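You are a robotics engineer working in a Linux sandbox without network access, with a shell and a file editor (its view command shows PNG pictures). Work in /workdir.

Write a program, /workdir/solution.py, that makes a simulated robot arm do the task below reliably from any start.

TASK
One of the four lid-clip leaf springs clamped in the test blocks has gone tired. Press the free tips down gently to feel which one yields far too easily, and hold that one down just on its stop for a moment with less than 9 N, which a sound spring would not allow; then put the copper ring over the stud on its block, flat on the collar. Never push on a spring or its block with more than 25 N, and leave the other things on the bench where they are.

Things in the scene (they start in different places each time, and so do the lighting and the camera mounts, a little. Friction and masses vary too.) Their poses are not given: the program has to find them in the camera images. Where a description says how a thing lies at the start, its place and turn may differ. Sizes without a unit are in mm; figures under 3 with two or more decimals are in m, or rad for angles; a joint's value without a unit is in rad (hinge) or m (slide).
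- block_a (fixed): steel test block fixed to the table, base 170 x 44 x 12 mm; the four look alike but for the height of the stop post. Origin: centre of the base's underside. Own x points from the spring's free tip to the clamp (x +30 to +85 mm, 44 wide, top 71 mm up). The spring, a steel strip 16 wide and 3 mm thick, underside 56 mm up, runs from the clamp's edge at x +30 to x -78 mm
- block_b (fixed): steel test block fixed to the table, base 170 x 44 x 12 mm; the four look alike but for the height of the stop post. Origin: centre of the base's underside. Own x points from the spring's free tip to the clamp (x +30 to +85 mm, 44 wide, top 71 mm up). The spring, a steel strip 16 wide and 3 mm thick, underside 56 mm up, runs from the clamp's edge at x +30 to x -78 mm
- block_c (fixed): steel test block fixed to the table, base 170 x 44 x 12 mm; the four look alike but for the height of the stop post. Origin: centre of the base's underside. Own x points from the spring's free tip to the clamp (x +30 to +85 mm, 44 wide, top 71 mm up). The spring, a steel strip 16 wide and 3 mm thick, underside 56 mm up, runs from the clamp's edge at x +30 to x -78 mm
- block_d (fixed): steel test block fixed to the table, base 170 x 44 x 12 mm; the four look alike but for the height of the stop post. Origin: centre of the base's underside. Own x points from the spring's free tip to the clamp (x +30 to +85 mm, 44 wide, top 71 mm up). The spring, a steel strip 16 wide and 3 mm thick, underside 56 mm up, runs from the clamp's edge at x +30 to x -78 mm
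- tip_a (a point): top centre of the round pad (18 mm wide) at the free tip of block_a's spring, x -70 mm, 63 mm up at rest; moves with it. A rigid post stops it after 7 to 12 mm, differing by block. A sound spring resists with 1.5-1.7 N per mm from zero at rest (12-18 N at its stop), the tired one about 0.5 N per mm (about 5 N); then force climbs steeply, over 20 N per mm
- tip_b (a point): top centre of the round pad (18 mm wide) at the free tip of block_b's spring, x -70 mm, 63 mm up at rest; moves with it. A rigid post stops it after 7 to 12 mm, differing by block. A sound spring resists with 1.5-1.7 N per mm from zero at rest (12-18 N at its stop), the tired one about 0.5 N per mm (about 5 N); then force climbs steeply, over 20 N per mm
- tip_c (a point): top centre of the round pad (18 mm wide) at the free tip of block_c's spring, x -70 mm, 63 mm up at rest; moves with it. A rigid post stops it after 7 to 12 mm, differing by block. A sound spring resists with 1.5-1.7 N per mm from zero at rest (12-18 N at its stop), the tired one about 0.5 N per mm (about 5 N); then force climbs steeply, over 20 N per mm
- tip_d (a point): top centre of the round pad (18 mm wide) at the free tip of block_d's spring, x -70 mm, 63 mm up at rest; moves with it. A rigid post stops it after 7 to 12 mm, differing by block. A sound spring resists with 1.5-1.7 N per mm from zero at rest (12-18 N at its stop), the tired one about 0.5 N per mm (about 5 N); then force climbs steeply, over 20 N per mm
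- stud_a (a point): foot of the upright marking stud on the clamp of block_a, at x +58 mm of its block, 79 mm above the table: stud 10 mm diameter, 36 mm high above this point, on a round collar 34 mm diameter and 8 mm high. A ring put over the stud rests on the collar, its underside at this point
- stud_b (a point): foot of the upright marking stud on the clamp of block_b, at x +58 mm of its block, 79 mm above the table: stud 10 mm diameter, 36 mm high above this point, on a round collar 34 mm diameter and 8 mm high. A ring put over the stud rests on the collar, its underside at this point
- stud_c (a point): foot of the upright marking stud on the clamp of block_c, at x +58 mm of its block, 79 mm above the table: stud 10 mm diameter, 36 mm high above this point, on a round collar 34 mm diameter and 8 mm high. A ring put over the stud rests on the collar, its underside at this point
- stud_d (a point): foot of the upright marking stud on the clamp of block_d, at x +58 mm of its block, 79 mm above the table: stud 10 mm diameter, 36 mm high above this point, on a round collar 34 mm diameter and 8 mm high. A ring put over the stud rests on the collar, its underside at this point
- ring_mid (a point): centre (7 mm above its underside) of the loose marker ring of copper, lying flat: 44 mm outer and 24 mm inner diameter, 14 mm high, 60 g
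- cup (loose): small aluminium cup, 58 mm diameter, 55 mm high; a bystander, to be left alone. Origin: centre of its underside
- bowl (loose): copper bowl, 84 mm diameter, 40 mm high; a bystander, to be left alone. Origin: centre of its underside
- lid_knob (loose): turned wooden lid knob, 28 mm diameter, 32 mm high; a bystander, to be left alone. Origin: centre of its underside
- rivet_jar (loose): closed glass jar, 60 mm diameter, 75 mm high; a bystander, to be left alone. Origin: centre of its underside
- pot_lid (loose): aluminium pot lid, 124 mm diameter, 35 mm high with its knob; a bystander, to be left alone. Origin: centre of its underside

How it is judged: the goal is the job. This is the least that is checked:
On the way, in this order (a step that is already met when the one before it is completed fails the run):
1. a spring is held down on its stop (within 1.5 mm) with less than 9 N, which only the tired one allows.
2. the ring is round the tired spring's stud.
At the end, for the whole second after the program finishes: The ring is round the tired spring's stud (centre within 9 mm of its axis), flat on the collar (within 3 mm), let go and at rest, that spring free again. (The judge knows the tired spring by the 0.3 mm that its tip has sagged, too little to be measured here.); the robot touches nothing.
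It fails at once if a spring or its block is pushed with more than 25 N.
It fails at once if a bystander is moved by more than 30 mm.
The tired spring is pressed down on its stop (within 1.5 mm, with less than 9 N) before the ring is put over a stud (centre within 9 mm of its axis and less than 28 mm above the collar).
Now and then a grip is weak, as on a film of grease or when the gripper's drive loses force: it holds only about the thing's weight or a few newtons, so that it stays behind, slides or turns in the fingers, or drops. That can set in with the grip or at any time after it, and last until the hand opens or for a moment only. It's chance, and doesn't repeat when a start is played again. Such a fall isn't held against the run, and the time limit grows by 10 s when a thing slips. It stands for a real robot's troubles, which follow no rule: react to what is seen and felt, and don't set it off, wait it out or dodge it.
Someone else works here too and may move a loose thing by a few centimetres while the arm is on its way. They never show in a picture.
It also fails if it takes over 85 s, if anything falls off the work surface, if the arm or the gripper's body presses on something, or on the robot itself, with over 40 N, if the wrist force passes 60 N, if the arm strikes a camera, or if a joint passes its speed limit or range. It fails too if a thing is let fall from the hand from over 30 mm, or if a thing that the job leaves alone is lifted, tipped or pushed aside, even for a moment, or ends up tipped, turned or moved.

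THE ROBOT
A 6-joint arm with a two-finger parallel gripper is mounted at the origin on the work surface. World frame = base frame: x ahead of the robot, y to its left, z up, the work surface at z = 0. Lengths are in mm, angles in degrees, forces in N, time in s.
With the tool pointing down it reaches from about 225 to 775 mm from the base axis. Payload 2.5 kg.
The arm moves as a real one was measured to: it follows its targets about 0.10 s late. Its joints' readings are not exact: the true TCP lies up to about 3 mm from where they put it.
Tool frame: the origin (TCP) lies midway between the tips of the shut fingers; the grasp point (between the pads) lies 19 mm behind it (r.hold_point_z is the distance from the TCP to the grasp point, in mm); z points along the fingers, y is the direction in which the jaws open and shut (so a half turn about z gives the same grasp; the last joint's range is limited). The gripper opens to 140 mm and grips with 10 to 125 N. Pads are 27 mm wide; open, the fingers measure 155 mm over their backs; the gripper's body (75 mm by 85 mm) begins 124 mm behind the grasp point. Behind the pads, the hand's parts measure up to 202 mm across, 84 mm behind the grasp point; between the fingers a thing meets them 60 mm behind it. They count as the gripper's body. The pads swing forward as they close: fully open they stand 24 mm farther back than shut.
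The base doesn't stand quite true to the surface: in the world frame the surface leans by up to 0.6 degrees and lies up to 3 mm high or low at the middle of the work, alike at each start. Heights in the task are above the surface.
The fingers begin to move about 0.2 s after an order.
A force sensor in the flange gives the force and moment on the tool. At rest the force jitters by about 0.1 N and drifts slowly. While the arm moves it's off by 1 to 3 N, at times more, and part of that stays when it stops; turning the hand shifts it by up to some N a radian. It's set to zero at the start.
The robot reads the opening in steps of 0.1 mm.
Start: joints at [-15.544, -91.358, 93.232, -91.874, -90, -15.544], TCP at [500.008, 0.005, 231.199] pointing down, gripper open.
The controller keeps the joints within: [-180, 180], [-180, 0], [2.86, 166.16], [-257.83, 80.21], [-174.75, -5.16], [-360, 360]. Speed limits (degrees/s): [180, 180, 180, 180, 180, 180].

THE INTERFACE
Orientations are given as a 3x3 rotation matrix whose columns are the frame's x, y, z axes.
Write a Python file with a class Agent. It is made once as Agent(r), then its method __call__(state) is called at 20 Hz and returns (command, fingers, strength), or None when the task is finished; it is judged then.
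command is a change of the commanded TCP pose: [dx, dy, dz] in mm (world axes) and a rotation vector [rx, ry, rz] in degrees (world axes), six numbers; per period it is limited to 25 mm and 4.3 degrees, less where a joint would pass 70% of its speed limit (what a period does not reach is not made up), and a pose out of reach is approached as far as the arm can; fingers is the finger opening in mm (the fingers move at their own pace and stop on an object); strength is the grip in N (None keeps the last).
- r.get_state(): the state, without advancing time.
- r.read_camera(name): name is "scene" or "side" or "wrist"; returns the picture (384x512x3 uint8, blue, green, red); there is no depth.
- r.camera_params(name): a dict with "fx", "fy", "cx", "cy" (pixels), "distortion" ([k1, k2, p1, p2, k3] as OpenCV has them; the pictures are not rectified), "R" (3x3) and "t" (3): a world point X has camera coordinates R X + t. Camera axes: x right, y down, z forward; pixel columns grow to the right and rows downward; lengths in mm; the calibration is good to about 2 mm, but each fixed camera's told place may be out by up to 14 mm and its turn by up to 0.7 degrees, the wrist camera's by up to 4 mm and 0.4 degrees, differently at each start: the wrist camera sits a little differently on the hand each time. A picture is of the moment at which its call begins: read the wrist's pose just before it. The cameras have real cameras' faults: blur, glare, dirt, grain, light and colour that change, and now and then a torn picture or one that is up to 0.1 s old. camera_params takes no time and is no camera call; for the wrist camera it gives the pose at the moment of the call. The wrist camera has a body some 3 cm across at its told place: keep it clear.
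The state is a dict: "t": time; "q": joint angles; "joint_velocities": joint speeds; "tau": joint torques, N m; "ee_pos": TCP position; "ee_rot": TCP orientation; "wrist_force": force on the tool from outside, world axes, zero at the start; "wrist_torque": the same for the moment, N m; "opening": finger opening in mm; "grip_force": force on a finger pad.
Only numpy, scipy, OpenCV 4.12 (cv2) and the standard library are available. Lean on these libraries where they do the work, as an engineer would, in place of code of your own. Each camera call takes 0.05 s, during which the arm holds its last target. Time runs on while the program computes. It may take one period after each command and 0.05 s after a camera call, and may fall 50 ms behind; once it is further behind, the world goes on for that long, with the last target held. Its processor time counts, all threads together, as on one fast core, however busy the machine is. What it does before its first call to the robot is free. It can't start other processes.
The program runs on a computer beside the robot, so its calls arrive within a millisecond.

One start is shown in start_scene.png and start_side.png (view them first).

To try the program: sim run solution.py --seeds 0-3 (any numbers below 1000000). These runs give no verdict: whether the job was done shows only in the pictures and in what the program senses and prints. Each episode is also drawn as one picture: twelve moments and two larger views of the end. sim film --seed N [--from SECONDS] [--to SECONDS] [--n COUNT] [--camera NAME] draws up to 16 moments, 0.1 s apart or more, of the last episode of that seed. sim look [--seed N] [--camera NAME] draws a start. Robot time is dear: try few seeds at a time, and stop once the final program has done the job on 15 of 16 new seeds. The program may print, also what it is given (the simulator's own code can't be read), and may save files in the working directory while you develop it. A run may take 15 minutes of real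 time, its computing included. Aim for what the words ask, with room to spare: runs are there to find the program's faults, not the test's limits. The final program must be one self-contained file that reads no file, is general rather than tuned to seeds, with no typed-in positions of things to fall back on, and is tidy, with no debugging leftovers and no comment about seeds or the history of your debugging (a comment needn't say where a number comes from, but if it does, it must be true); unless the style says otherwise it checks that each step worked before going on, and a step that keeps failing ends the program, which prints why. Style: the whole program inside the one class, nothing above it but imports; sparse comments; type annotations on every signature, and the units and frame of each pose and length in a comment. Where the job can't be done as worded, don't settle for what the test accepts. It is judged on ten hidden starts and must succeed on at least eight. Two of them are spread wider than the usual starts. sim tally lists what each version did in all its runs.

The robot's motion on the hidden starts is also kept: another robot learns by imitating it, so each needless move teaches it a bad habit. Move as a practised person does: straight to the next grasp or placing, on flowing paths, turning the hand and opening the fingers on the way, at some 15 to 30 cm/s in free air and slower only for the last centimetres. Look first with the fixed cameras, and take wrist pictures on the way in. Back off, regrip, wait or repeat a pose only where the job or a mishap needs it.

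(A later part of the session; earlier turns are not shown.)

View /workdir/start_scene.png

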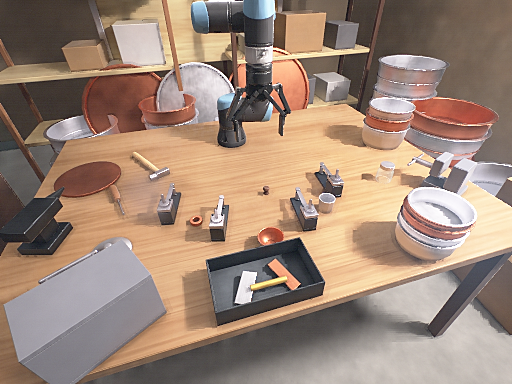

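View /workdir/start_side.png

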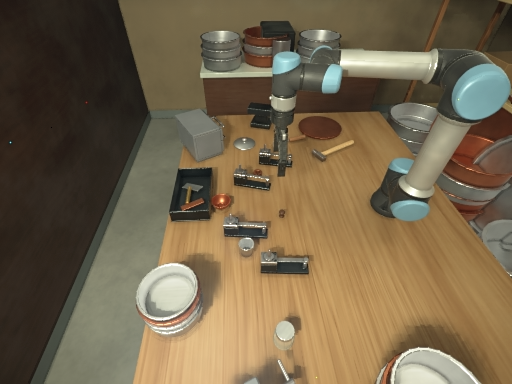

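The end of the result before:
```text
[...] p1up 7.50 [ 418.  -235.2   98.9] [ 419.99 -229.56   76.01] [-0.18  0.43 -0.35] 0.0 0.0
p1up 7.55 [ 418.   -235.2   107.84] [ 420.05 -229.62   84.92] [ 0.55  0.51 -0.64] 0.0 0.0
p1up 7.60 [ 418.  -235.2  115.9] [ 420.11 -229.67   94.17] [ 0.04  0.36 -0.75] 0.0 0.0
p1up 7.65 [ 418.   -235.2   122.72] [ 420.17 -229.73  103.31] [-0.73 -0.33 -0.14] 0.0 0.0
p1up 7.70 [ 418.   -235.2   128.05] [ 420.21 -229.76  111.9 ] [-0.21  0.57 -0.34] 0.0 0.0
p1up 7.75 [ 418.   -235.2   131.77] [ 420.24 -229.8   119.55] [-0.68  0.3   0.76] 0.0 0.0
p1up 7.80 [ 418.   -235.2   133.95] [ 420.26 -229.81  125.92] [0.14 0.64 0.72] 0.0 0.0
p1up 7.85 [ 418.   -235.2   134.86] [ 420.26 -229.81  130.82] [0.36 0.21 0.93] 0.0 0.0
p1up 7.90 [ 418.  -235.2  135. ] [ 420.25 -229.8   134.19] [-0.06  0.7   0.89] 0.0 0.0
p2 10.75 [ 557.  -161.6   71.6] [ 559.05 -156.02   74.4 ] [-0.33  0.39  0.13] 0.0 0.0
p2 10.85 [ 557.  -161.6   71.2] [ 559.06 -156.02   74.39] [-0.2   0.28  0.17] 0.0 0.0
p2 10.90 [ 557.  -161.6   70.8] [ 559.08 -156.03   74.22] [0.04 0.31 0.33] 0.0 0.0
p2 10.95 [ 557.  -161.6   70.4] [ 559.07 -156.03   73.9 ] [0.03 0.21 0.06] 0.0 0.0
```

View /workdir/pics/e1.png

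View /workdir/pics/e2.png

```bash
cd /workdir/dev; awk 'NR>150' ex0.txt | awk '{k[$1]++; if($1=="p2"||$1=="p3"||$1=="down"||$1=="table"){ if(k[$1]%3==0) print } else print}' | cut -c1-110
```

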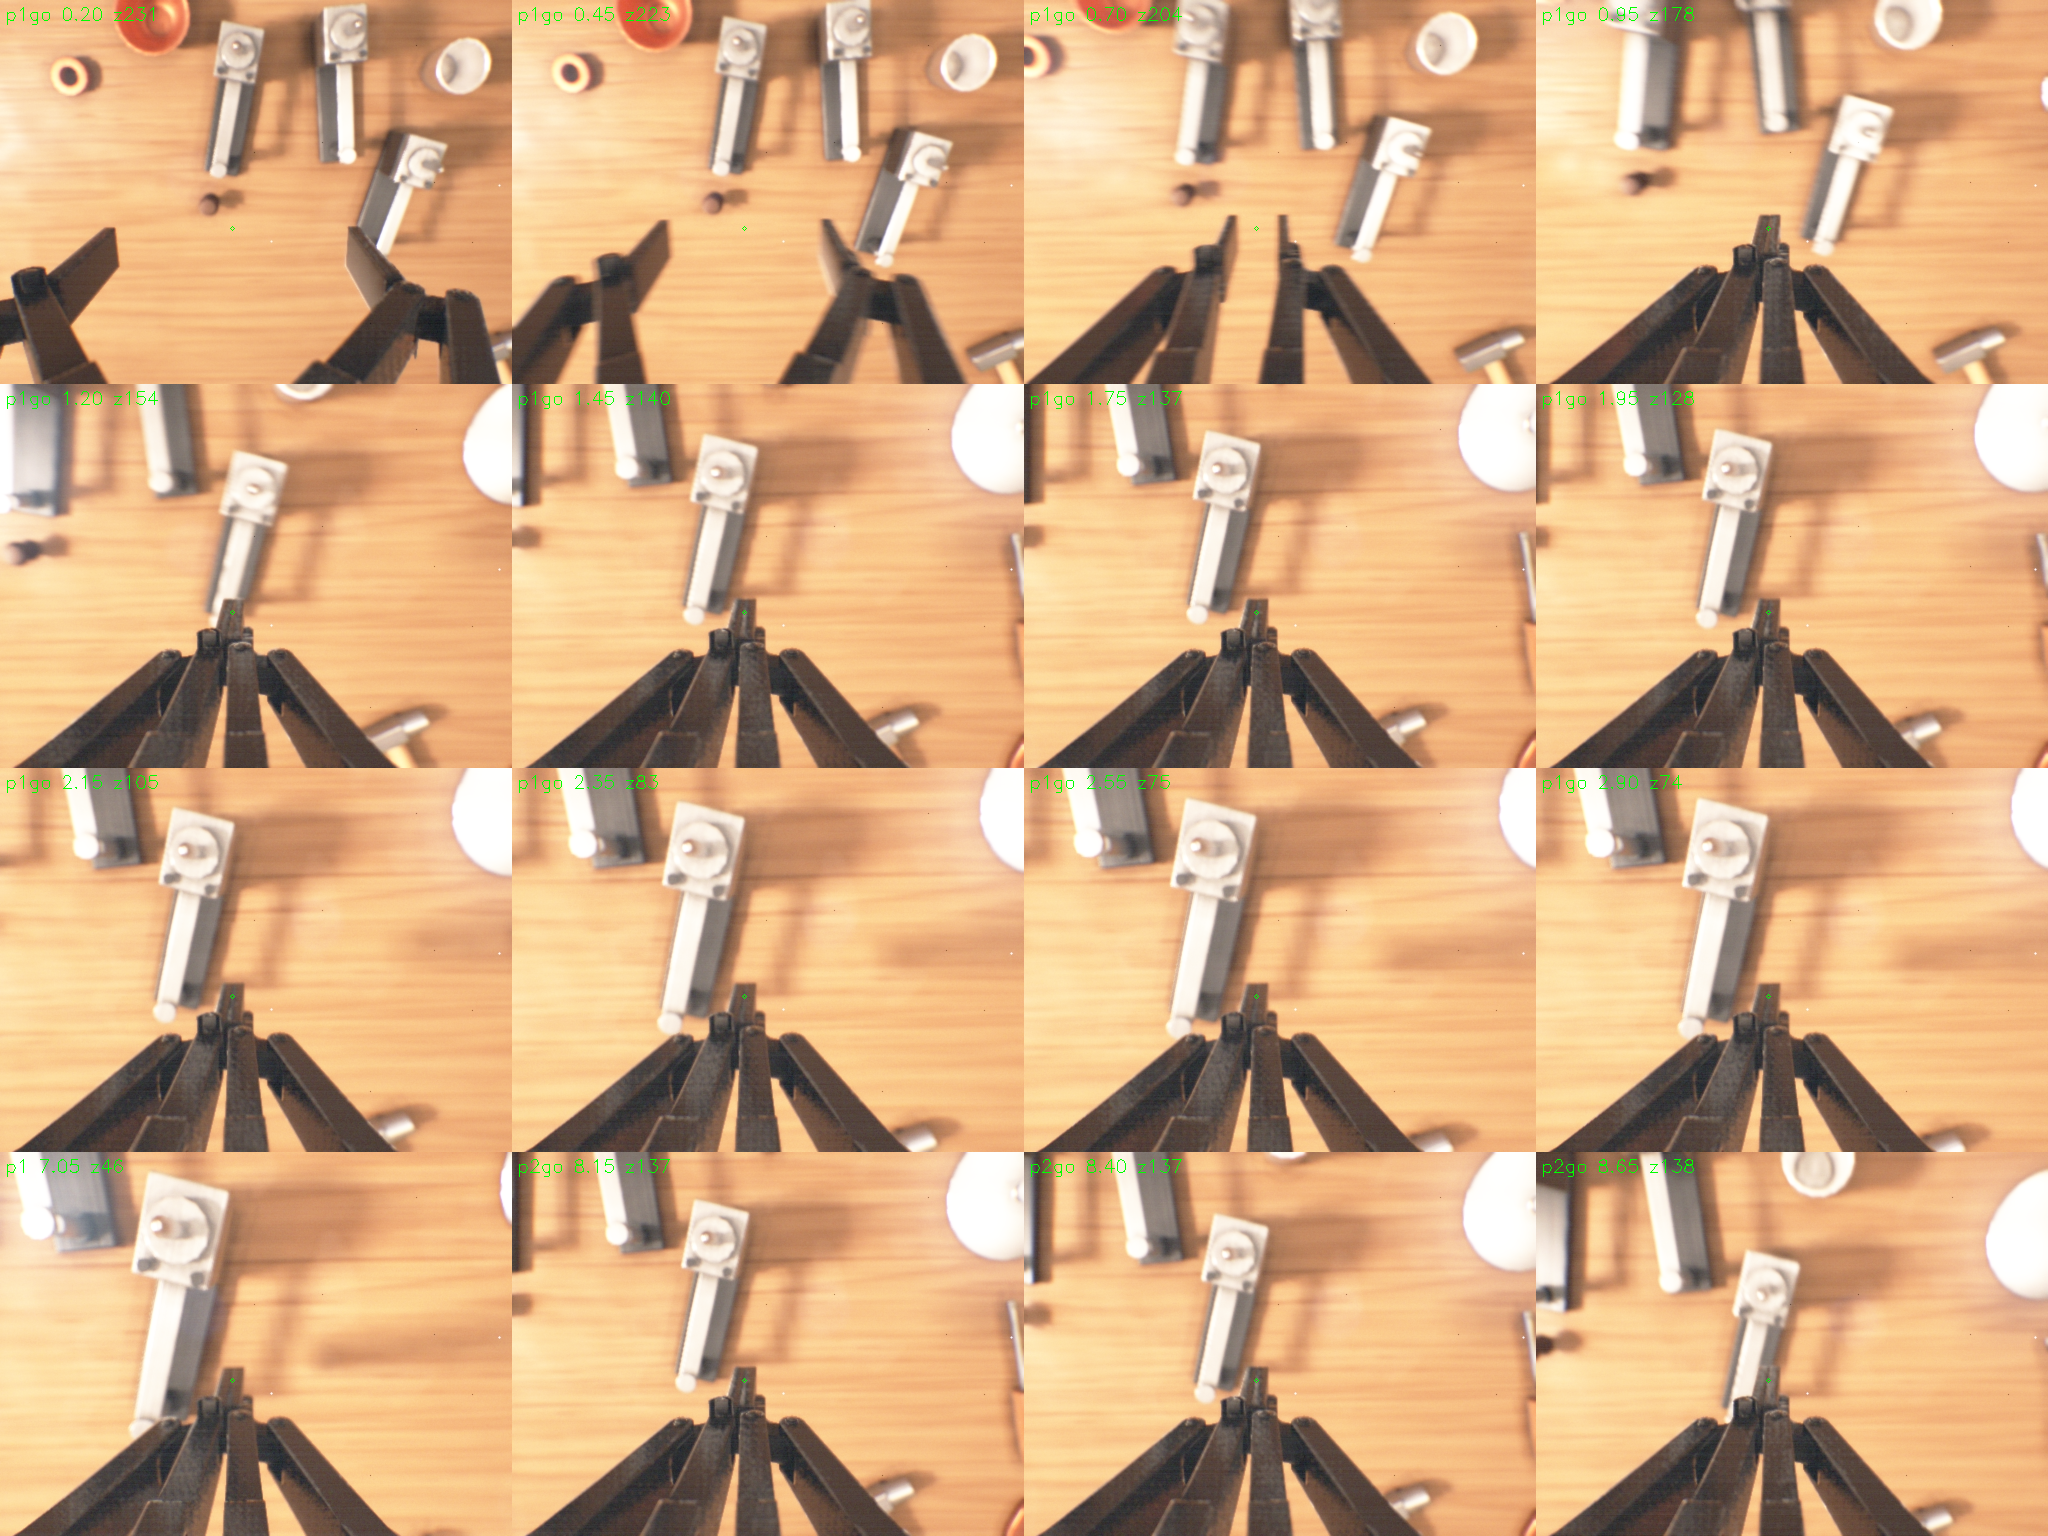

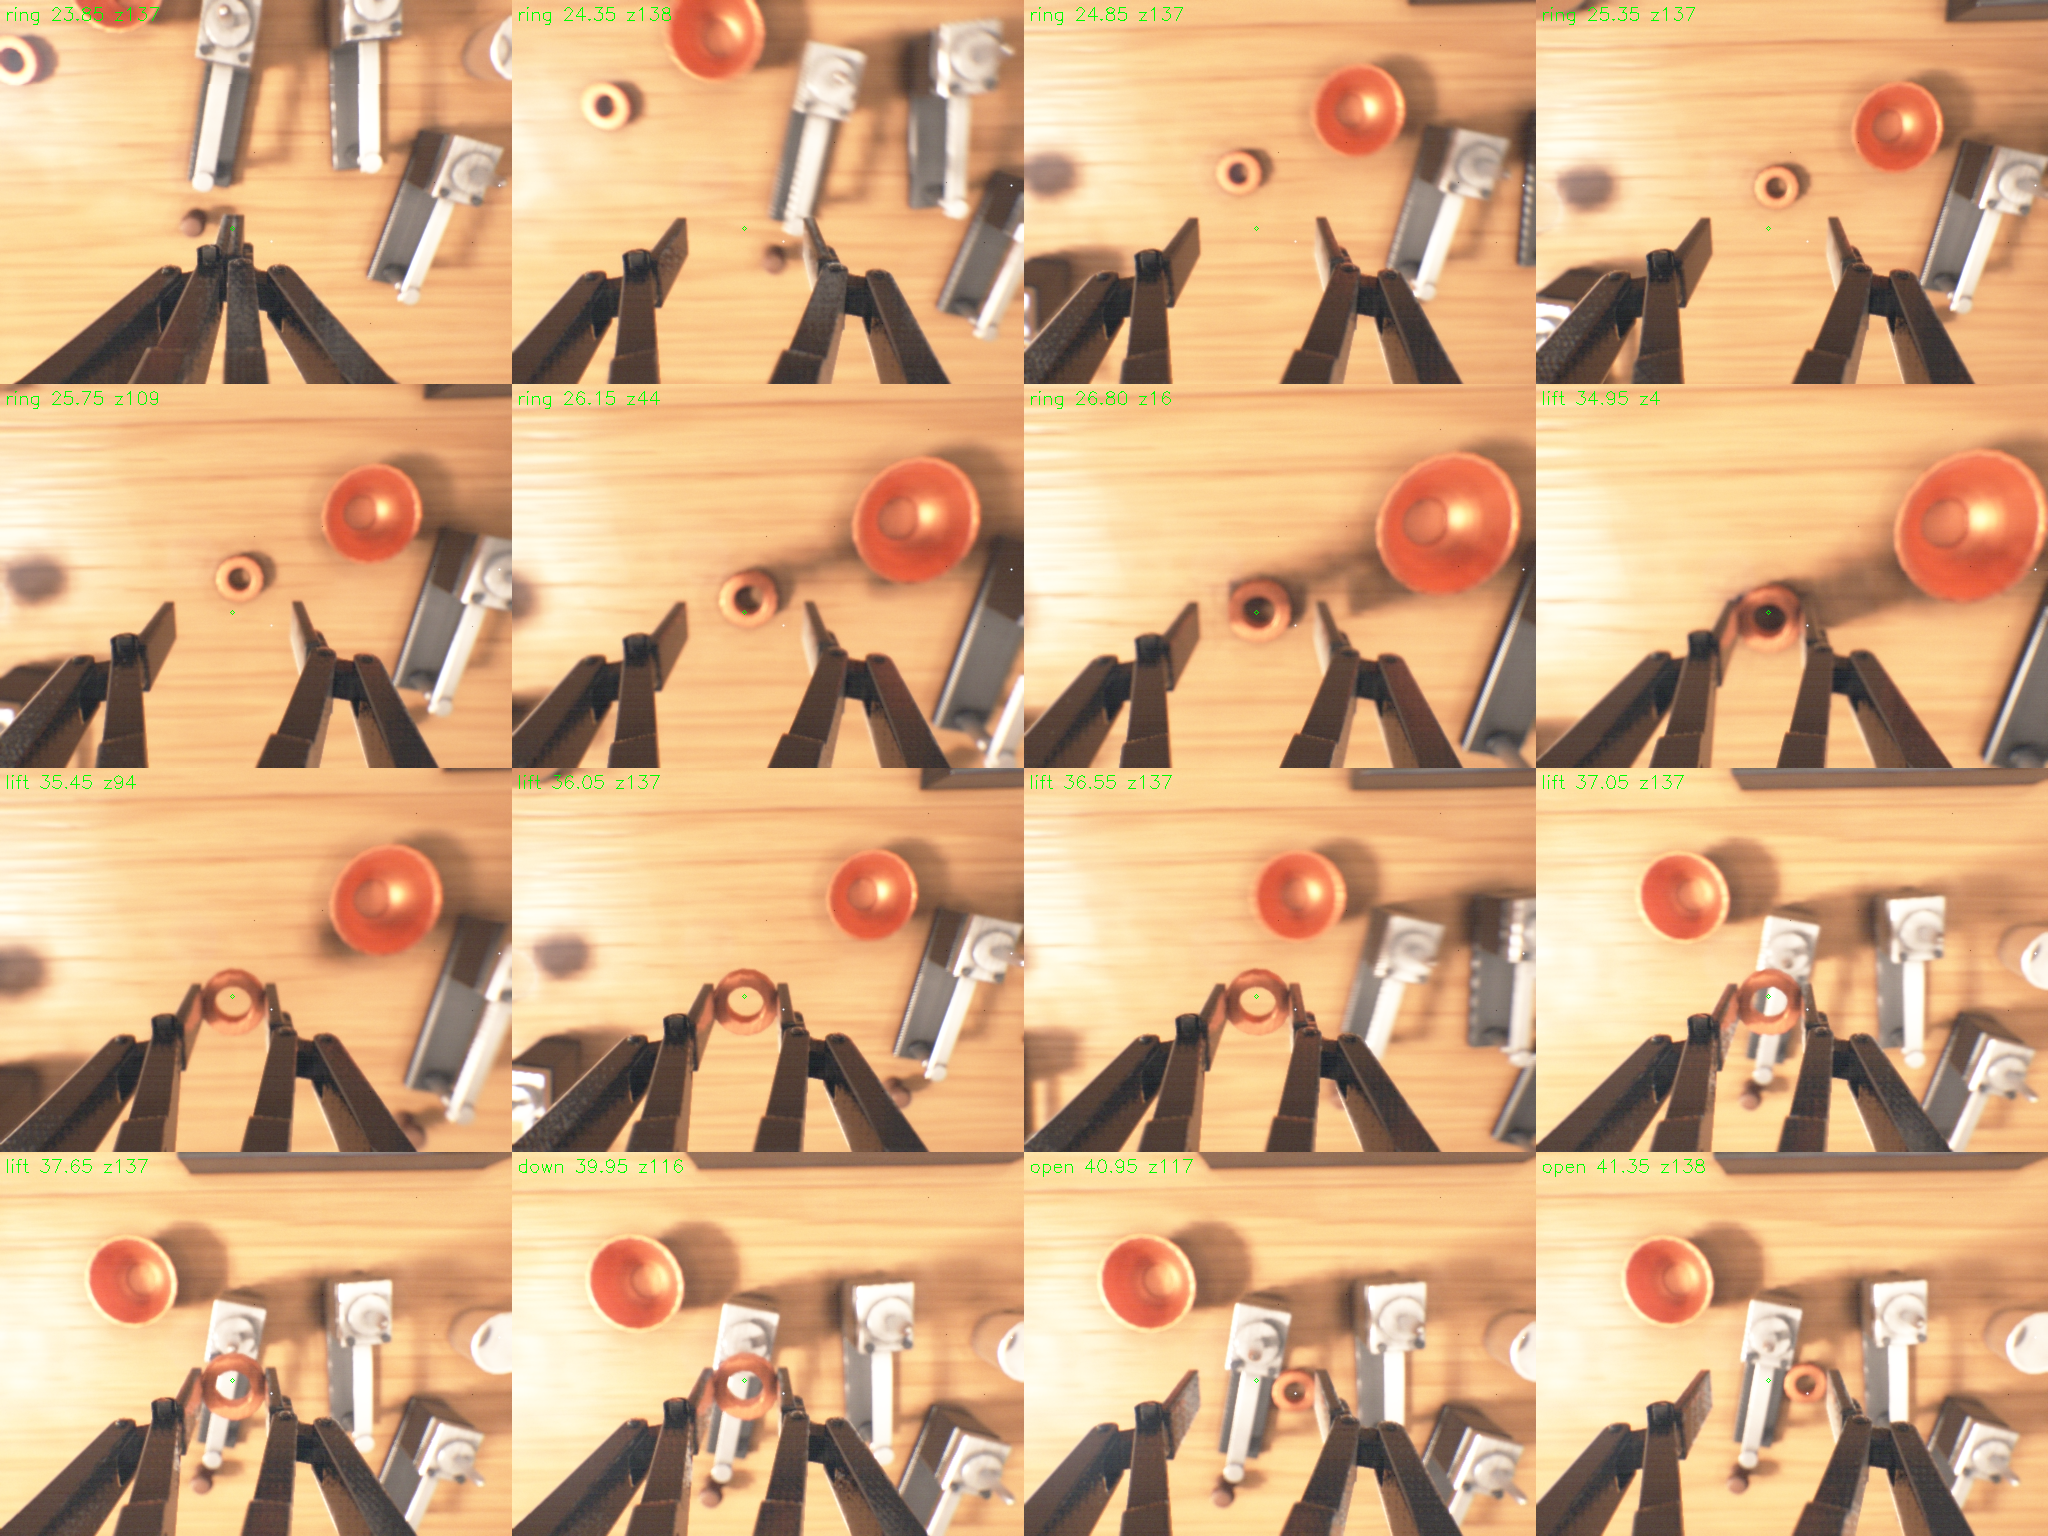

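```text
p2 11.10 [ 557.  -161.6   69.2] [ 559.06 -156.02   72.72] [-0.12 -0.18 -0.09] 0.0 0.0
p2 11.25 [ 557.  -161.6   68. ] [ 559.05 -156.02   71.51] [-0.27  0.1  -0.07] 0.0 0.0
p2 11.40 [ 557.  -161.6   66.8] [ 559.05 -156.01   70.31] [-0.4  -0.02  0.06] 0.0 0.0
p2 11.55 [ 557.  -161.6   65.6] [ 559.05 -156.01   69.11] [-0.09  0.34  0.03] 0.0 0.0
p2 11.70 [ 557.  -161.6   64.4] [ 559.05 -156.01   67.91] [-0.2   0.    0.04] 0.0 0.0
p2 11.85 [ 557.  -161.6   63.2] [ 559.05 -156.02   66.71] [-0.12 -0.06  0.19] 0.0 0.0
p2 12.00 [ 557.  -161.6   62. ] [ 559.06 -156.01   65.51] [ 0.22 -0.   -0.08] 0.0 0.0
p2 12.15 [ 557.  -161.6   60.8] [ 559.05 -156.01   64.31] [0.32 0.05 0.01] 0.0 0.0
p2 12.30 [ 557.  -161.6   59.6] [ 559.05 -156.02   63.11] [-0.3   0.41 -0.08] 0.0 0.0
p2 12.45 [ 557.  -161.6   58.4] [ 559.05 -156.01   61.91] [-0.43  0.26  0.31] 0.0 0.0
p2 12.60 [ 557.  -161.6   57.2] [ 559.06 -156.02   60.71] [0.31 0.44 0.32] 0.0 0.0
p2 12.75 [ 557.  -161.6   56. ] [ 559.06 -156.02   59.51] [-0.28  0.2   0.41] 0.0 0.0
p2 12.90 [ 557.  -161.6   54.8] [ 559.05 -156.02   58.31] [0.07 0.32 0.23] 0.0 0.0
p2 13.05 [ 557.  -161.6   53.6] [ 559.05 -156.01   57.11] [ 0.17 -0.07  0.27] 0.0 0.0
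p2 13.20 [ 557.  -161.6   52.4] [ 559.06 -156.02   55.91] [0.04 0.18 0.48] 0.0 0.0
p2 13.35 [ 557.  -161.6   51.2] [ 559.05 -156.02   54.71] [-0.09 -0.07  0.36] 0.0 0.0
p2 13.50 [ 557.  -161.6   50. ] [ 559.05 -156.02   53.51] [-0.45  0.25  0.17] 0.0 0.0
p2 13.65 [ 557.  -161.6   48.8] [ 559.05 -156.01   52.31] [-0.36  0.08 -0.01] 0.0 0.0
p2 13.80 [ 557.  -161.6   47.6] [ 559.05 -156.02   51.11] [-0.21 -0.17  0.3 ] 0.0 0.0
p2 13.95 [ 557.  -161.6   46.4] [ 559.06 -156.02   49.91] [-0.65  0.26  0.35] 0.0 0.0
p2 14.10 [ 557.  -161.6   45.2] [ 559.05 -156.02   48.71] [-0.41  0.43  0.6 ] 0.0 0.0
p2 14.25 [ 557.  -161.6   44. ] [ 559.05 -156.02   47.51] [-0.23  0.21  0.34] 0.0 0.0
p2 14.40 [ 557.  -161.6   44. ] [ 559.03 -156.     46.5 ] [-0.03 -0.03 -0.01] 0.0 0.0
p2 14.55 [ 557.  -161.6   44. ] [ 559.05 -156.01   46.41] [-0.26  0.09  0.3 ] 0.0 0.0
p2 14.70 [ 557.  -161.6   44. ] [ 559.05 -156.01   46.41] [-0.1  -0.09  0.38] 0.0 0.0
p2 14.85 [ 557.  -161.6   44. ] [ 559.05 -156.02   46.41] [-0.17 -0.1   0.29] 0.0 0.0
p3 18.75 [489.7 -11.6  70.8] [491.78  -6.02  74.21] [-0.06 -0.24  0.33] 0.0 0.0
p3 18.90 [489.7 -11.6  69.6] [491.76  -6.02  73.12] [ 0.16 -0.16  0.1 ] 0.0 0.0
p3 19.05 [489.7 -11.6  68.4] [491.75  -6.02  71.91] [ 0.27 -0.33  0.19] 0.0 0.0
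p3 19.20 [489.7 -11.6  67.2] [491.75  -6.01  70.71] [-0.05  0.03  0.34] 0.0 0.0
p3 19.35 [489.7 -11.6  66. ] [491.75  -6.02  69.51] [-0.18  0.01 -0.26] 0.0 0.0
p3 19.50 [489.7 -11.6  64.8] [491.75  -6.01  68.31] [-0.08  0.2   0.12] 0.0 0.0
p3 19.65 [489.7 -11.6  63.6] [491.76  -6.02  67.11] [0.07 0.5  0.39] 0.0 0.0
p3 19.80 [489.7 -11.6  62.4] [491.76  -6.02  65.92] [-0.06  0.53  0.34] 0.0 0.0
p3 19.95 [489.7 -11.6  61.2] [491.75  -6.02  64.71] [-0.2  -0.01  0.43] 0.0 0.0
p3 20.10 [489.7 -11.6  60. ] [491.75  -6.01  63.51] [-0.02  0.18  0.32] 0.0 0.0
p3 20.25 [489.7 -11.6  58.8] [491.76  -6.02  62.31] [-0.14  0.28  0.17] 0.0 0.0
p3 20.40 [489.7 -11.6  57.6] [491.75  -6.02  61.11] [-0.16  0.02  0.3 ] 0.0 0.0
p3 20.55 [489.7 -11.6  56.4] [491.76  -6.02  59.92] [ 0.11 -0.04  0.01] 0.0 0.0
p3 20.70 [489.7 -11.6  55.2] [491.75  -6.01  58.71] [ 0.3   0.22 -0.13] 0.0 0.0
p3 20.85 [489.7 -11.6  54. ] [491.76  -6.02  57.51] [-0.02 -0.    0.57] 0.0 0.0
p3 21.00 [489.7 -11.6  52.8] [491.76  -6.02  56.31] [-0.32  0.09  0.28] 0.0 0.0
p3 21.15 [489.7 -11.6  51.6] [491.75  -6.01  55.1 ] [0.09 0.33 0.24] 0.0 0.0
p3 21.30 [489.7 -11.6  50.4] [491.75  -6.02  53.91] [-0.23  0.68  0.19] 0.0 0.0
p3 21.45 [489.7 -11.6  49.2] [491.76  -6.02  52.71] [-0.01  0.38  0.29] 0.0 0.0
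p3 21.60 [489.7 -11.6  48. ] [491.75  -6.01  51.51] [0.19 0.32 0.15] 0.0 0.0
p3 21.75 [489.7 -11.6  46.8] [491.75  -6.02  50.31] [ 0.01  0.9  -0.07] 0.0 0.0
p3 21.90 [489.7 -11.6  45.6] [491.75  -6.01  49.11] [-0.05  0.36  0.29] 0.0 0.0
p3 22.05 [489.7 -11.6  44.4] [491.76  -6.02  47.91] [-0.22  0.33  0.4 ] 0.0 0.0
p3 22.20 [489.7 -11.6  44. ] [491.75  -6.01  46.73] [-0.04  0.31 -0.06] 0.0 0.0
p3 22.35 [489.7 -11.6  44. ] [491.74  -6.01  46.41] [-0.13  0.57  0.08] 0.0 0.0
p3 22.50 [489.7 -11.6  44. ] [491.75  -6.01  46.4 ] [-0.02  0.4   0.07] 0.0 0.0
p3 22.65 [489.7 -11.6  44. ] [491.75  -6.02  46.41] [-0.12  0.25  0.23] 0.0 0.0
table 26.95 [619.5 205.7  13.4] [618.97 207.28  16.31] [-0.35 -0.1   0.09] 76.0 0.0
table 27.10 [619.5 205.7  12.8] [618.96 207.27  15.76] [0.09 0.13 0.01] 76.0 0.0
table 27.25 [619.5 205.7  12.2] [618.96 207.27  15.16] [ 0.09  0.02 -0.16] 76.0 0.0
table 27.40 [619.5 205.7  11.6] [618.96 207.27  14.56] [0.14 0.1  0.08] 76.0 0.0
table 27.55 [619.5 205.7  11. ] [618.96 207.27  13.96] [-0.04  0.31  0.1 ] 76.0 0.0
table 27.70 [619.5 205.7  10.4] [618.96 207.27  13.36] [-0.07  0.16  0.05] 76.0 0.0
table 27.85 [619.5 205.7   9.8] [618.96 207.27  12.77] [-0.46  0.21  0.17] 76.0 0.0
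table 28.00 [619.5 205.7   9.2] [618.96 207.27  12.16] [-0.29  0.23  0.26] 76.0 0.0
table 28.15 [619.5 205.7   8.6] [618.96 207.27  11.56] [-0.03  0.21 -0.16] 76.0 0.0
table 28.30 [619.5 205.7   8. ] [618.95 207.28  10.96] [-0.3   0.43  0.25] 76.0 0.0
table 28.45 [619.5 205.7   7.4] [618.95 207.28  10.36] [-0.27  0.29  0.19] 76.0 0.0
table 28.60 [619.5 205.7   6.8] [618.96 207.27   9.76] [ 0.21  0.24 -0.02] 76.0 0.0
table 28.75 [619.5 205.7   6.2] [618.96 207.27   9.16] [-0.15  0.27  0.16] 76.0 0.0
table 28.90 [619.5 205.7   5.6] [618.95 207.28   8.56] [-0.07  0.17  0.26] 76.0 0.0
table 29.05 [619.5 205.7   5. ] [618.95 207.27   7.96] [-0.21  0.41  0.28] 76.0 0.0
table 29.20 [619.5 205.7   4.4] [618.96 207.27   7.36] [-0.04 -0.09  0.31] 76.0 0.0
table 29.35 [619.5 205.7   3.8] [618.96 207.27   6.76] [0.01 0.26 0.57] 76.0 0.0
table 29.50 [619.5 205.7   3.2] [618.96 207.28   6.16] [-0.12  0.47  0.27] 76.0 0.0
table 29.65 [619.5 205.7   2.6] [618.96 207.28   5.57] [-0.03  0.23 -0.29] 76.0 0.0
table 29.80 [619.5 205.7   2. ] [618.96 207.27   4.96] [-0.19  0.35  0.13] 76.0 0.0
table 29.95 [619.5 205.7   1.4] [618.95 207.27   4.35] [-0.14  0.39 -0.07] 76.0 0.0
table 30.10 [619.5 205.7   0.8] [618.96 207.27   3.76] [-0.08  0.09  0.41] 76.0 0.0
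table 30.25 [619.5 205.7   0.2] [618.95 207.28   3.16] [-0.08  0.37  0.02] 76.0 0.0
table 30.40 [619.5 205.7  -0.4] [618.95 207.27   2.56] [0.21 0.29 0.2 ] 76.0 0.0
table 30.55 [619.5 205.7  -1. ] [618.96 207.28   1.96] [ 0.13 -0.14  0.14] 76.0 0.0
table 30.70 [619.5 205.7  -1.6] [618.96 207.27   1.36] [0.02 0.34 0.3 ] 76.0 0.0
table 30.85 [619.5 205.7  -2.2] [618.96 207.28   0.77] [0.25 0.39 0.45] 76.0 0.0
table 31.00 [619.5 205.7  -2.8] [618.96 207.27   0.16] [-0.09  0.07  0.58] 76.0 0.0
table 31.15 [619.5 205.7  -3.4] [618.96 207.27  -0.44] [0.03 0.08 0.51] 76.0 0.0
table 31.30 [619.5 205.7  -4. ] [618.96 207.27  -1.04] [0.07 0.29 0.36] 76.0 0.0
table 31.45 [619.5 205.7  -4.6] [618.95 207.27  -1.64] [0.12 0.07 0.41] 76.0 0.0
table 31.60 [619.5 205.7  -5.2] [618.96 207.27  -2.24] [-0.   -0.01  0.28] 76.0 0.0
table 31.75 [619.5 205.7  -5.8] [618.95 207.28  -2.84] [-0.12  0.4   0.33] 76.0 0.0
table 31.90 [619.5 205.7  -6.4] [618.95 207.28  -3.44] [-0.    0.12  0.06] 76.0 0.0
table 32.05 [619.5 205.7  -7. ] [618.96 207.27  -4.04] [0.03 0.21 0.39] 76.0 0.0
table 32.20 [619.5 205.7  -7.6] [618.95 207.28  -4.64] [0.08 0.14 0.35] 76.0 0.0
table 32.35 [619.5 205.7  -8.2] [618.96 207.27  -5.24] [-0.29  0.29  0.17] 76.0 0.0
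table 32.50 [619.5 205.7  -8.8] [618.95 207.28  -5.84] [-0.11  0.59  0.35] 76.0 0.0
table 32.65 [619.5 205.7  -9. ] [618.99 207.26  -6.26] [-2.36 -0.16  5.33] 76.0 2.5
table 32.80 [619.5 205.7  -9. ] [619.   207.26  -6.26] [-2.63 -0.12  5.33] 76.0 2.6
table 32.95 [619.5 205.7  -9. ] [619.   207.26  -6.26] [-2.52 -0.08  5.34] 76.0 2.6
table 33.10 [619.5  205.7   -7.07] [618.99 207.27  -6.2 ] [-1.56  0.06  3.19] 76.0 1.3
table 33.25 [619.5  205.7   -2.72] [618.88 207.26  -4.17] [ 0.5   0.29 -0.1 ] 76.0 0.0
table 33.40 [619.5 205.7  -2. ] [619.02 207.28  -0.34] [0.02 0.46 0.31] 76.0 0.0
close 33.45 [619.5 205.7  -2. ] [619.03 207.29   0.19] [-0.05  0.49  0.17] 76.0 0.0
close 33.50 [619.5 205.7  -2. ] [619.02 207.28   0.38] [0.09 0.37 0.12] 76.0 0.0
close 33.55 [619.5 205.7  -2. ] [619.01 207.28   0.43] [ 0.03  0.26 -0.17] 76.0 0.0
close 33.60 [619.5 205.7  -2. ] [618.97 207.27   0.41] [ 0.18  0.13 -0.27] 76.0 0.0
close 33.65 [619.5 205.7  -2. ] [618.96 207.27   0.41] [-0.    0.36 -0.1 ] 76.0 0.0
close 33.70 [619.5 205.7  -2. ] [618.96 207.27   0.42] [ 0.16  0.28 -0.24] 66.0 0.0
close 33.75 [619.5 205.7  -2. ] [618.95 207.28   0.41] [ 0.08  0.16 -0.31] 53.7 0.0
close 33.80 [619.5 205.7  -2. ] [618.97 207.25   0.42] [-3.4   4.07 20.11] 41.7 19.5
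close 33.85 [619.5 205.7  -2. ] [619.12 207.29   0.61] [0.12 0.16 1.71] 41.5 20.3
close 33.90 [619.5 205.7  -2. ] [619.12 207.29   0.62] [0.2  0.23 1.81] 41.5 20.3
close 33.95 [619.5 205.7  -2. ] [619.12 207.29   0.62] [0.02 0.29 1.87] 41.5 20.3
close 34.00 [619.5 205.7  -2. ] [619.12 207.28   0.62] [0.21 0.18 1.99] 41.5 20.3
close 34.05 [619.5 205.7  -2. ] [619.12 207.29   0.62] [-0.01  0.27  1.89] 41.5 20.3
close 34.10 [619.5 205.7  -2. ] [619.12 207.29   0.62] [0.08 0.26 1.69] 41.5 20.3
close 34.15 [619.5 205.7  -2. ] [619.12 207.29   0.62] [0.32 0.31 1.83] 41.5 20.3
close 34.20 [619.5 205.7  -2. ] [619.12 207.29   0.62] [0.14 0.33 1.77] 41.5 20.3
close 34.25 [619.5 205.7  -2. ] [619.12 207.29   0.62] [0.   0.19 1.92] 41.5 20.3
close 34.30 [619.5 205.7  -2. ] [619.13 207.29   0.62] [0.13 0.19 1.76] 41.5 20.3
close 34.35 [619.5 205.7  -2. ] [619.12 207.29   0.62] [0.24 0.26 1.82] 41.5 20.3
close 34.40 [619.5 205.7  -2. ] [619.13 207.29   0.62] [0.2  0.27 1.72] 41.5 20.3
close 34.45 [619.5 205.7  -2. ] [619.12 207.29   0.62] [-0.02  0.18  1.82] 41.5 20.3
close 34.50 [619.5 205.7  -2. ] [619.12 207.28   0.62] [0.05 0.27 1.96] 41.5 20.3
close 34.55 [619.5 205.7  -2. ] [619.12 207.29   0.62] [0.11 0.25 1.83] 41.5 20.3
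close 34.60 [619.5 205.7  -2. ] [619.12 207.29   0.62] [0.03 0.28 1.84] 41.5 20.3
close 34.65 [619.5 205.7  -2. ] [619.13 207.29   0.62] [0.1  0.18 1.93] 41.5 20.3
lift 34.70 [619.5  205.7   -1.88] [619.12 207.29   0.62] [0.14 0.33 1.84] 41.5 20.3
lift 34.80 [619.5 205.7   0.8] [619.13 207.28   0.63] [0.09 0.4  1.47] 41.5 20.2
lift 34.85 [619.5  205.7    4.15] [619.   207.28   0.74] [ 0.1   0.49 -1.42] 41.5 20.1
lift 34.90 [619.5 205.7   9.1] [618.73 207.24   1.78] [-0.63  0.51 -1.68] 41.5 20.1
lift 34.95 [619.5  205.7   23.75] [618.68 207.23   4.26] [ 0.09 -0.04 -1.75] 41.5 20.1
lift 35.05 [619.5  205.7   33.17] [618.87 207.26  11.03] [ 0.35  0.05 -4.26] 41.5 20.1
lift 35.10 [619.5  205.7   43.66] [618.24 207.16  17.76] [ 0.55 -0.44 -2.36] 41.5 20.1
lift 35.15 [619.5  205.7   54.89] [618.65 207.22  27.68] [ 0.71 -1.44 -1.05] 41.5 20.1
lift 35.20 [619.5  205.7   78.11] [618.87 207.26  38.05] [-0.22  0.65 -0.86] 41.5 20.1
lift 35.30 [619.5  205.7   89.34] [619.29 207.34  55.81] [-1.08  0.08 -3.  ] 41.5 20.1
lift 35.35 [619.5  205.7   99.83] [618.33 207.18  67.01] [-0.15 -0.33 -0.94] 41.5 20.0
lift 35.40 [619.5  205.7  109.25] [619.01 207.27  81.23] [-0.13  0.23  0.08] 41.5 20.1
lift 35.45 [619.5 205.7 123.9] [619.3  207.32  93.58] [-0.64 -0.58  0.47] 41.5 20.1
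lift 35.55 [619.5  205.7  128.85] [619.44 207.36 110.19] [ 0.39 -0.32 -1.9 ] 41.5 20.1
lift 35.60 [619.5 205.7 132.2] [618.76 207.24 117.65] [-0.49  0.18 -1.43] 41.5 20.1
lift 35.65 [619.5  205.7  134.11] [619.15 207.3  125.77] [0.32 0.28 0.65] 41.5 20.1
lift 35.70 [619.5 205.7 135. ] [619.29 207.32 131.3 ] [-0.48  0.12  0.37] 41.5 20.1
lift 35.80 [619.5 205.7 135. ] [619.16 207.31 136.06] [-0.1   0.08 -0.59] 41.5 20.1
lift 35.85 [619.5  205.61 135.  ] [619.03 207.29 136.79] [-0.54  0.21 -0.64] 41.5 20.1
lift 35.90 [619.49 205.01 135.  ] [618.99 207.27 137.2 ] [-0.4  -0.03 -0.36] 41.5 20.1
lift 35.95 [619.48 203.51 135.  ] [618.98 207.13 137.33] [-0.28  0.34 -0.52] 41.5 20.1
lift 36.00 [619.45 200.8  135.  ] [618.94 206.83 137.34] [-0.27  0.44 -0.35] 41.5 20.1
lift 36.05 [619.36 191.07 135.  ] [618.9  205.88 137.33] [ 0.    0.79 -0.35] 41.5 20.1
lift 36.15 [619.29 183.9  135.  ] [618.86 202.48 137.33] [-0.49  2.98 -0.68] 41.5 20.1
lift 36.20 [619.21 175.23 135.  ] [618.75 197.81 137.28] [-0.74  1.08 -0.81] 41.5 20.1
lift 36.25 [619.11 165.15 135.  ] [618.73 190.91 137.29] [-0.51  1.06 -1.04] 41.5 20.1
lift 36.30 [618.89 141.43 135.  ] [618.69 182.98 137.3 ] [ 0.04  0.72 -0.97] 41.5 20.1
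lift 36.40 [618.76 128.22 135.  ] [618.61 167.99 137.33] [-0.25  6.94 -1.61] 41.5 20.1
lift 36.45 [618.63 114.45 135.  ] [618.5  156.02 137.36] [-0.54  0.59 -1.06] 41.5 20.1
lift 36.50 [618.5 100.4 135. ] [618.42 141.05 137.32] [ 0.46 -0.54 -0.77] 41.5 20.1
lift 36.55 [618.24  75.4  135.  ] [618.31 126.7  137.32] [ 1.   -0.32 -0.59] 41.5 20.1
lift 36.65 [618.11  59.37 135.  ] [618.08 104.27 137.34] [-0.42  4.8  -1.63] 41.5 20.1
lift 36.70 [617.99  46.98 135.  ] [617.97  90.79 137.4 ] [-0.47  1.69 -0.61] 41.5 20.1
lift 36.75 [617.89  35.65 135.  ] [617.86  74.1  137.36] [-0.75 -0.65 -1.12] 41.5 20.1
lift 36.80 [617.71  16.9  135.  ] [617.71  59.21 137.34] [-0.02 -0.88 -0.85] 41.5 20.1
lift 36.90 [617.64   9.73 135.  ] [617.45  39.26 137.35] [ 0.24  3.8  -1.03] 41.5 20.1
lift 36.95 [617.59   4.11 135.  ] [617.34  29.14 137.39] [ 0.46  0.39 -0.39] 41.5 20.1
lift 37.00 [617.55  -0.   135.  ] [617.23  18.68 137.35] [ 0.87 -1.54 -0.21] 41.5 20.1
lift 37.05 [617.51  -4.21 135.  ] [617.12  10.92 137.32] [ 0.36 -2.05 -0.59] 41.5 20.1
lift 37.15 [617.5   -4.81 135.  ] [616.99   2.5  137.31] [-0.42  0.52 -0.36] 41.5 20.1
lift 37.20 [617.5  -4.9 135. ] [616.95  -0.12 137.33] [ 0.13 -1.22 -0.58] 41.5 20.1
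lift 37.25 [617.5  -4.9 135. ] [616.93  -2.1  137.32] [-0.06 -0.76 -0.49] 41.5 20.1
lift 37.30 [617.5  -4.9 135. ] [616.91  -2.97 137.32] [ 0.01 -0.34 -0.75] 41.5 20.1
lift 37.40 [617.5  -4.9 135. ] [616.91  -3.33 137.33] [ 0.06  0.1  -0.62] 41.5 20.1
lift 37.45 [617.5  -4.9 135. ] [616.9   -3.33 137.33] [-0.07  0.17 -0.77] 41.5 20.1
lift 37.50 [617.5  -4.9 135. ] [616.91  -3.33 137.33] [ 0.16 -0.1  -0.61] 41.5 20.1
lift 37.55 [617.5  -4.9 135. ] [616.91  -3.32 137.34] [ 0.15  0.03 -0.68] 41.5 20.1
lift 37.60 [617.5  -4.9 135. ] [616.9   -3.32 137.33] [-0.12  0.14 -0.79] 41.5 20.1
down 37.80 [617.5  -4.9 128.5] [616.97  -3.33 137.09] [-0.18  0.27  0.27] 41.5 20.1
down 37.95 [617.5   -4.9  122.21] [616.95  -3.33 130.17] [ 0.45  0.22 -0.23] 41.5 20.1
down 38.10 [617.5  -4.9 122. ] [616.8   -3.29 124.76] [-0.01  0.02 -0.41] 41.5 20.1
down 38.25 [617.5  -4.9 122. ] [616.89  -3.31 124.33] [-0.03 -0.12 -0.68] 41.5 20.1
down 38.45 [617.5  -4.9 121.2] [616.91  -3.32 124.32] [ 0.03  0.01 -0.52] 41.5 20.1
down 38.60 [617.5  -4.9 120. ] [616.91  -3.32 123.43] [-0.18  0.1  -0.79] 41.5 20.1
down 38.75 [617.5  -4.9 118.8] [616.91  -3.32 122.24] [ 0.21  0.39 -0.78] 41.5 20.1
down 38.90 [617.5  -4.9 117.6] [616.91  -3.32 121.03] [ 0.1  -0.01 -0.38] 41.5 20.1
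down 39.05 [617.5  -4.9 116.4] [616.91  -3.32 119.83] [ 0.07  0.38 -0.32] 41.5 20.1
down 39.20 [617.5  -4.9 115.2] [616.9   -3.31 118.64] [-0.38  0.62 -0.75] 41.5 20.1
down 39.35 [617.5  -4.9 114. ] [616.9   -3.32 117.43] [-0.31  0.51 -0.48] 41.5 20.1
down 39.50 [617.5  -4.9 113.6] [617.02  -3.34 116.48] [-1.34  0.51  4.1 ] 41.5 20.4
down 39.65 [617.5  -4.9 113.6] [617.12  -3.36 116.41] [-1.45  0.59  4.68] 41.5 20.5
down 39.80 [617.5  -4.9 113.6] [617.12  -3.36 116.42] [-1.4   0.71  4.6 ] 41.5 20.5
open 39.95 [617.5  -4.9 113.6] [617.12  -3.36 116.42] [-1.27  0.59  4.81] 41.5 20.5
open 40.05 [617.5  -4.9 113.6] [617.12  -3.36 116.42] [-1.49  0.68  4.73] 41.5 20.5
open 40.10 [617.5  -4.9 113.6] [617.12  -3.36 116.42] [-1.44  0.61  4.75] 41.5 20.5
open 40.15 [617.5  -4.9 113.6] [617.12  -3.36 116.42] [-1.41  0.7   4.59] 41.5 20.5
open 40.20 [617.5  -4.9 113.6] [617.13  -3.36 116.42] [-1.26  0.76  4.75] 41.5 20.5
open 40.25 [617.5  -4.9 113.6] [617.03  -3.34 116.22] [-0.29  0.22  0.34] 51.5 0.0
open 40.30 [617.5  -4.9 113.6] [616.96  -3.33 116.07] [-0.25  0.45  0.37] 64.0 0.0
open 40.35 [617.5  -4.9 113.6] [616.95  -3.33 116.03] [0.02 0.16 0.27] 74.8 0.0
open 40.40 [617.5  -4.9 113.6] [616.95  -3.33 116.02] [0.04 0.33 0.3 ] 76.0 0.0
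open 40.45 [617.5  -4.9 113.6] [616.95  -3.33 116.01] [-0.2   0.38  0.27] 76.0 0.0
open 40.50 [617.5  -4.9 113.6] [616.95  -3.33 116.  ] [-0.15  0.33  0.32] 76.0 0.0
open 40.55 [617.5  -4.9 113.6] [616.95  -3.33 116.01] [-0.02  0.27  0.26] 76.0 0.0
open 40.60 [617.5  -4.9 113.6] [616.95  -3.33 116.01] [-0.11  0.54  0.37] 76.0 0.0
open 40.65 [617.5  -4.9 113.6] [616.95  -3.33 116.  ] [-0.15  0.34  0.41] 76.0 0.0
open 40.70 [617.5  -4.9 113.6] [616.95  -3.33 116.01] [-0.05  0.29  0.27] 76.0 0.0
open 40.75 [617.5   -4.9  113.66] [616.95  -3.33 116.01] [-0.04  0.21  0.39] 76.0 0.0
open 40.85 [617.5   -4.9  114.89] [616.95  -3.33 116.02] [-0.17  0.48  0.21] 76.0 0.0
open 40.90 [617.5   -4.9  116.38] [616.9   -3.32 116.08] [0.01 0.29 0.1 ] 76.0 0.0
open 40.95 [617.5   -4.9  121.24] [616.87  -3.31 116.64] [-0.3   0.09 -0.22] 76.0 0.0
open 41.05 [617.5   -4.9  124.46] [616.93  -3.32 118.68] [-0.1  -0.05 -1.02] 76.0 0.0
open 41.10 [617.5   -4.9  128.04] [616.75  -3.29 120.92] [-0.35  0.07 -0.33] 76.0 0.0
open 41.15 [617.5   -4.9  135.56] [616.87  -3.31 124.26] [-0.41  0.27 -0.  ] 76.0 0.0
open 41.25 [617.5   -4.9  139.14] [617.03  -3.34 129.98] [ 0.09 -0.04 -1.64] 76.0 0.0
open 41.30 [617.5   -4.9  142.36] [616.75  -3.28 133.64] [ 0.47  0.14 -0.92] 76.0 0.0
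open 41.35 [617.5   -4.9  147.22] [616.95  -3.33 138.21] [ 0.34  0.5  -0.26] 76.0 0.0
open 41.45 [617.5   -4.9  148.71] [617.12  -3.36 144.24] [ 0.52 -0.09 -1.  ] 76.0 0.0
open 41.50 [617.5   -4.9  149.58] [616.9   -3.31 146.76] [-0.35  0.52 -0.73] 76.0 0.0
open 41.55 [617.5  -4.9 150. ] [617.03  -3.34 149.4 ] [-0.31  0.29  0.71] 76.0 0.0
open 41.65 [617.5  -4.9 150. ] [617.06  -3.34 151.79] [-0.23  0.14 -0.29] 76.0 0.0
69
```

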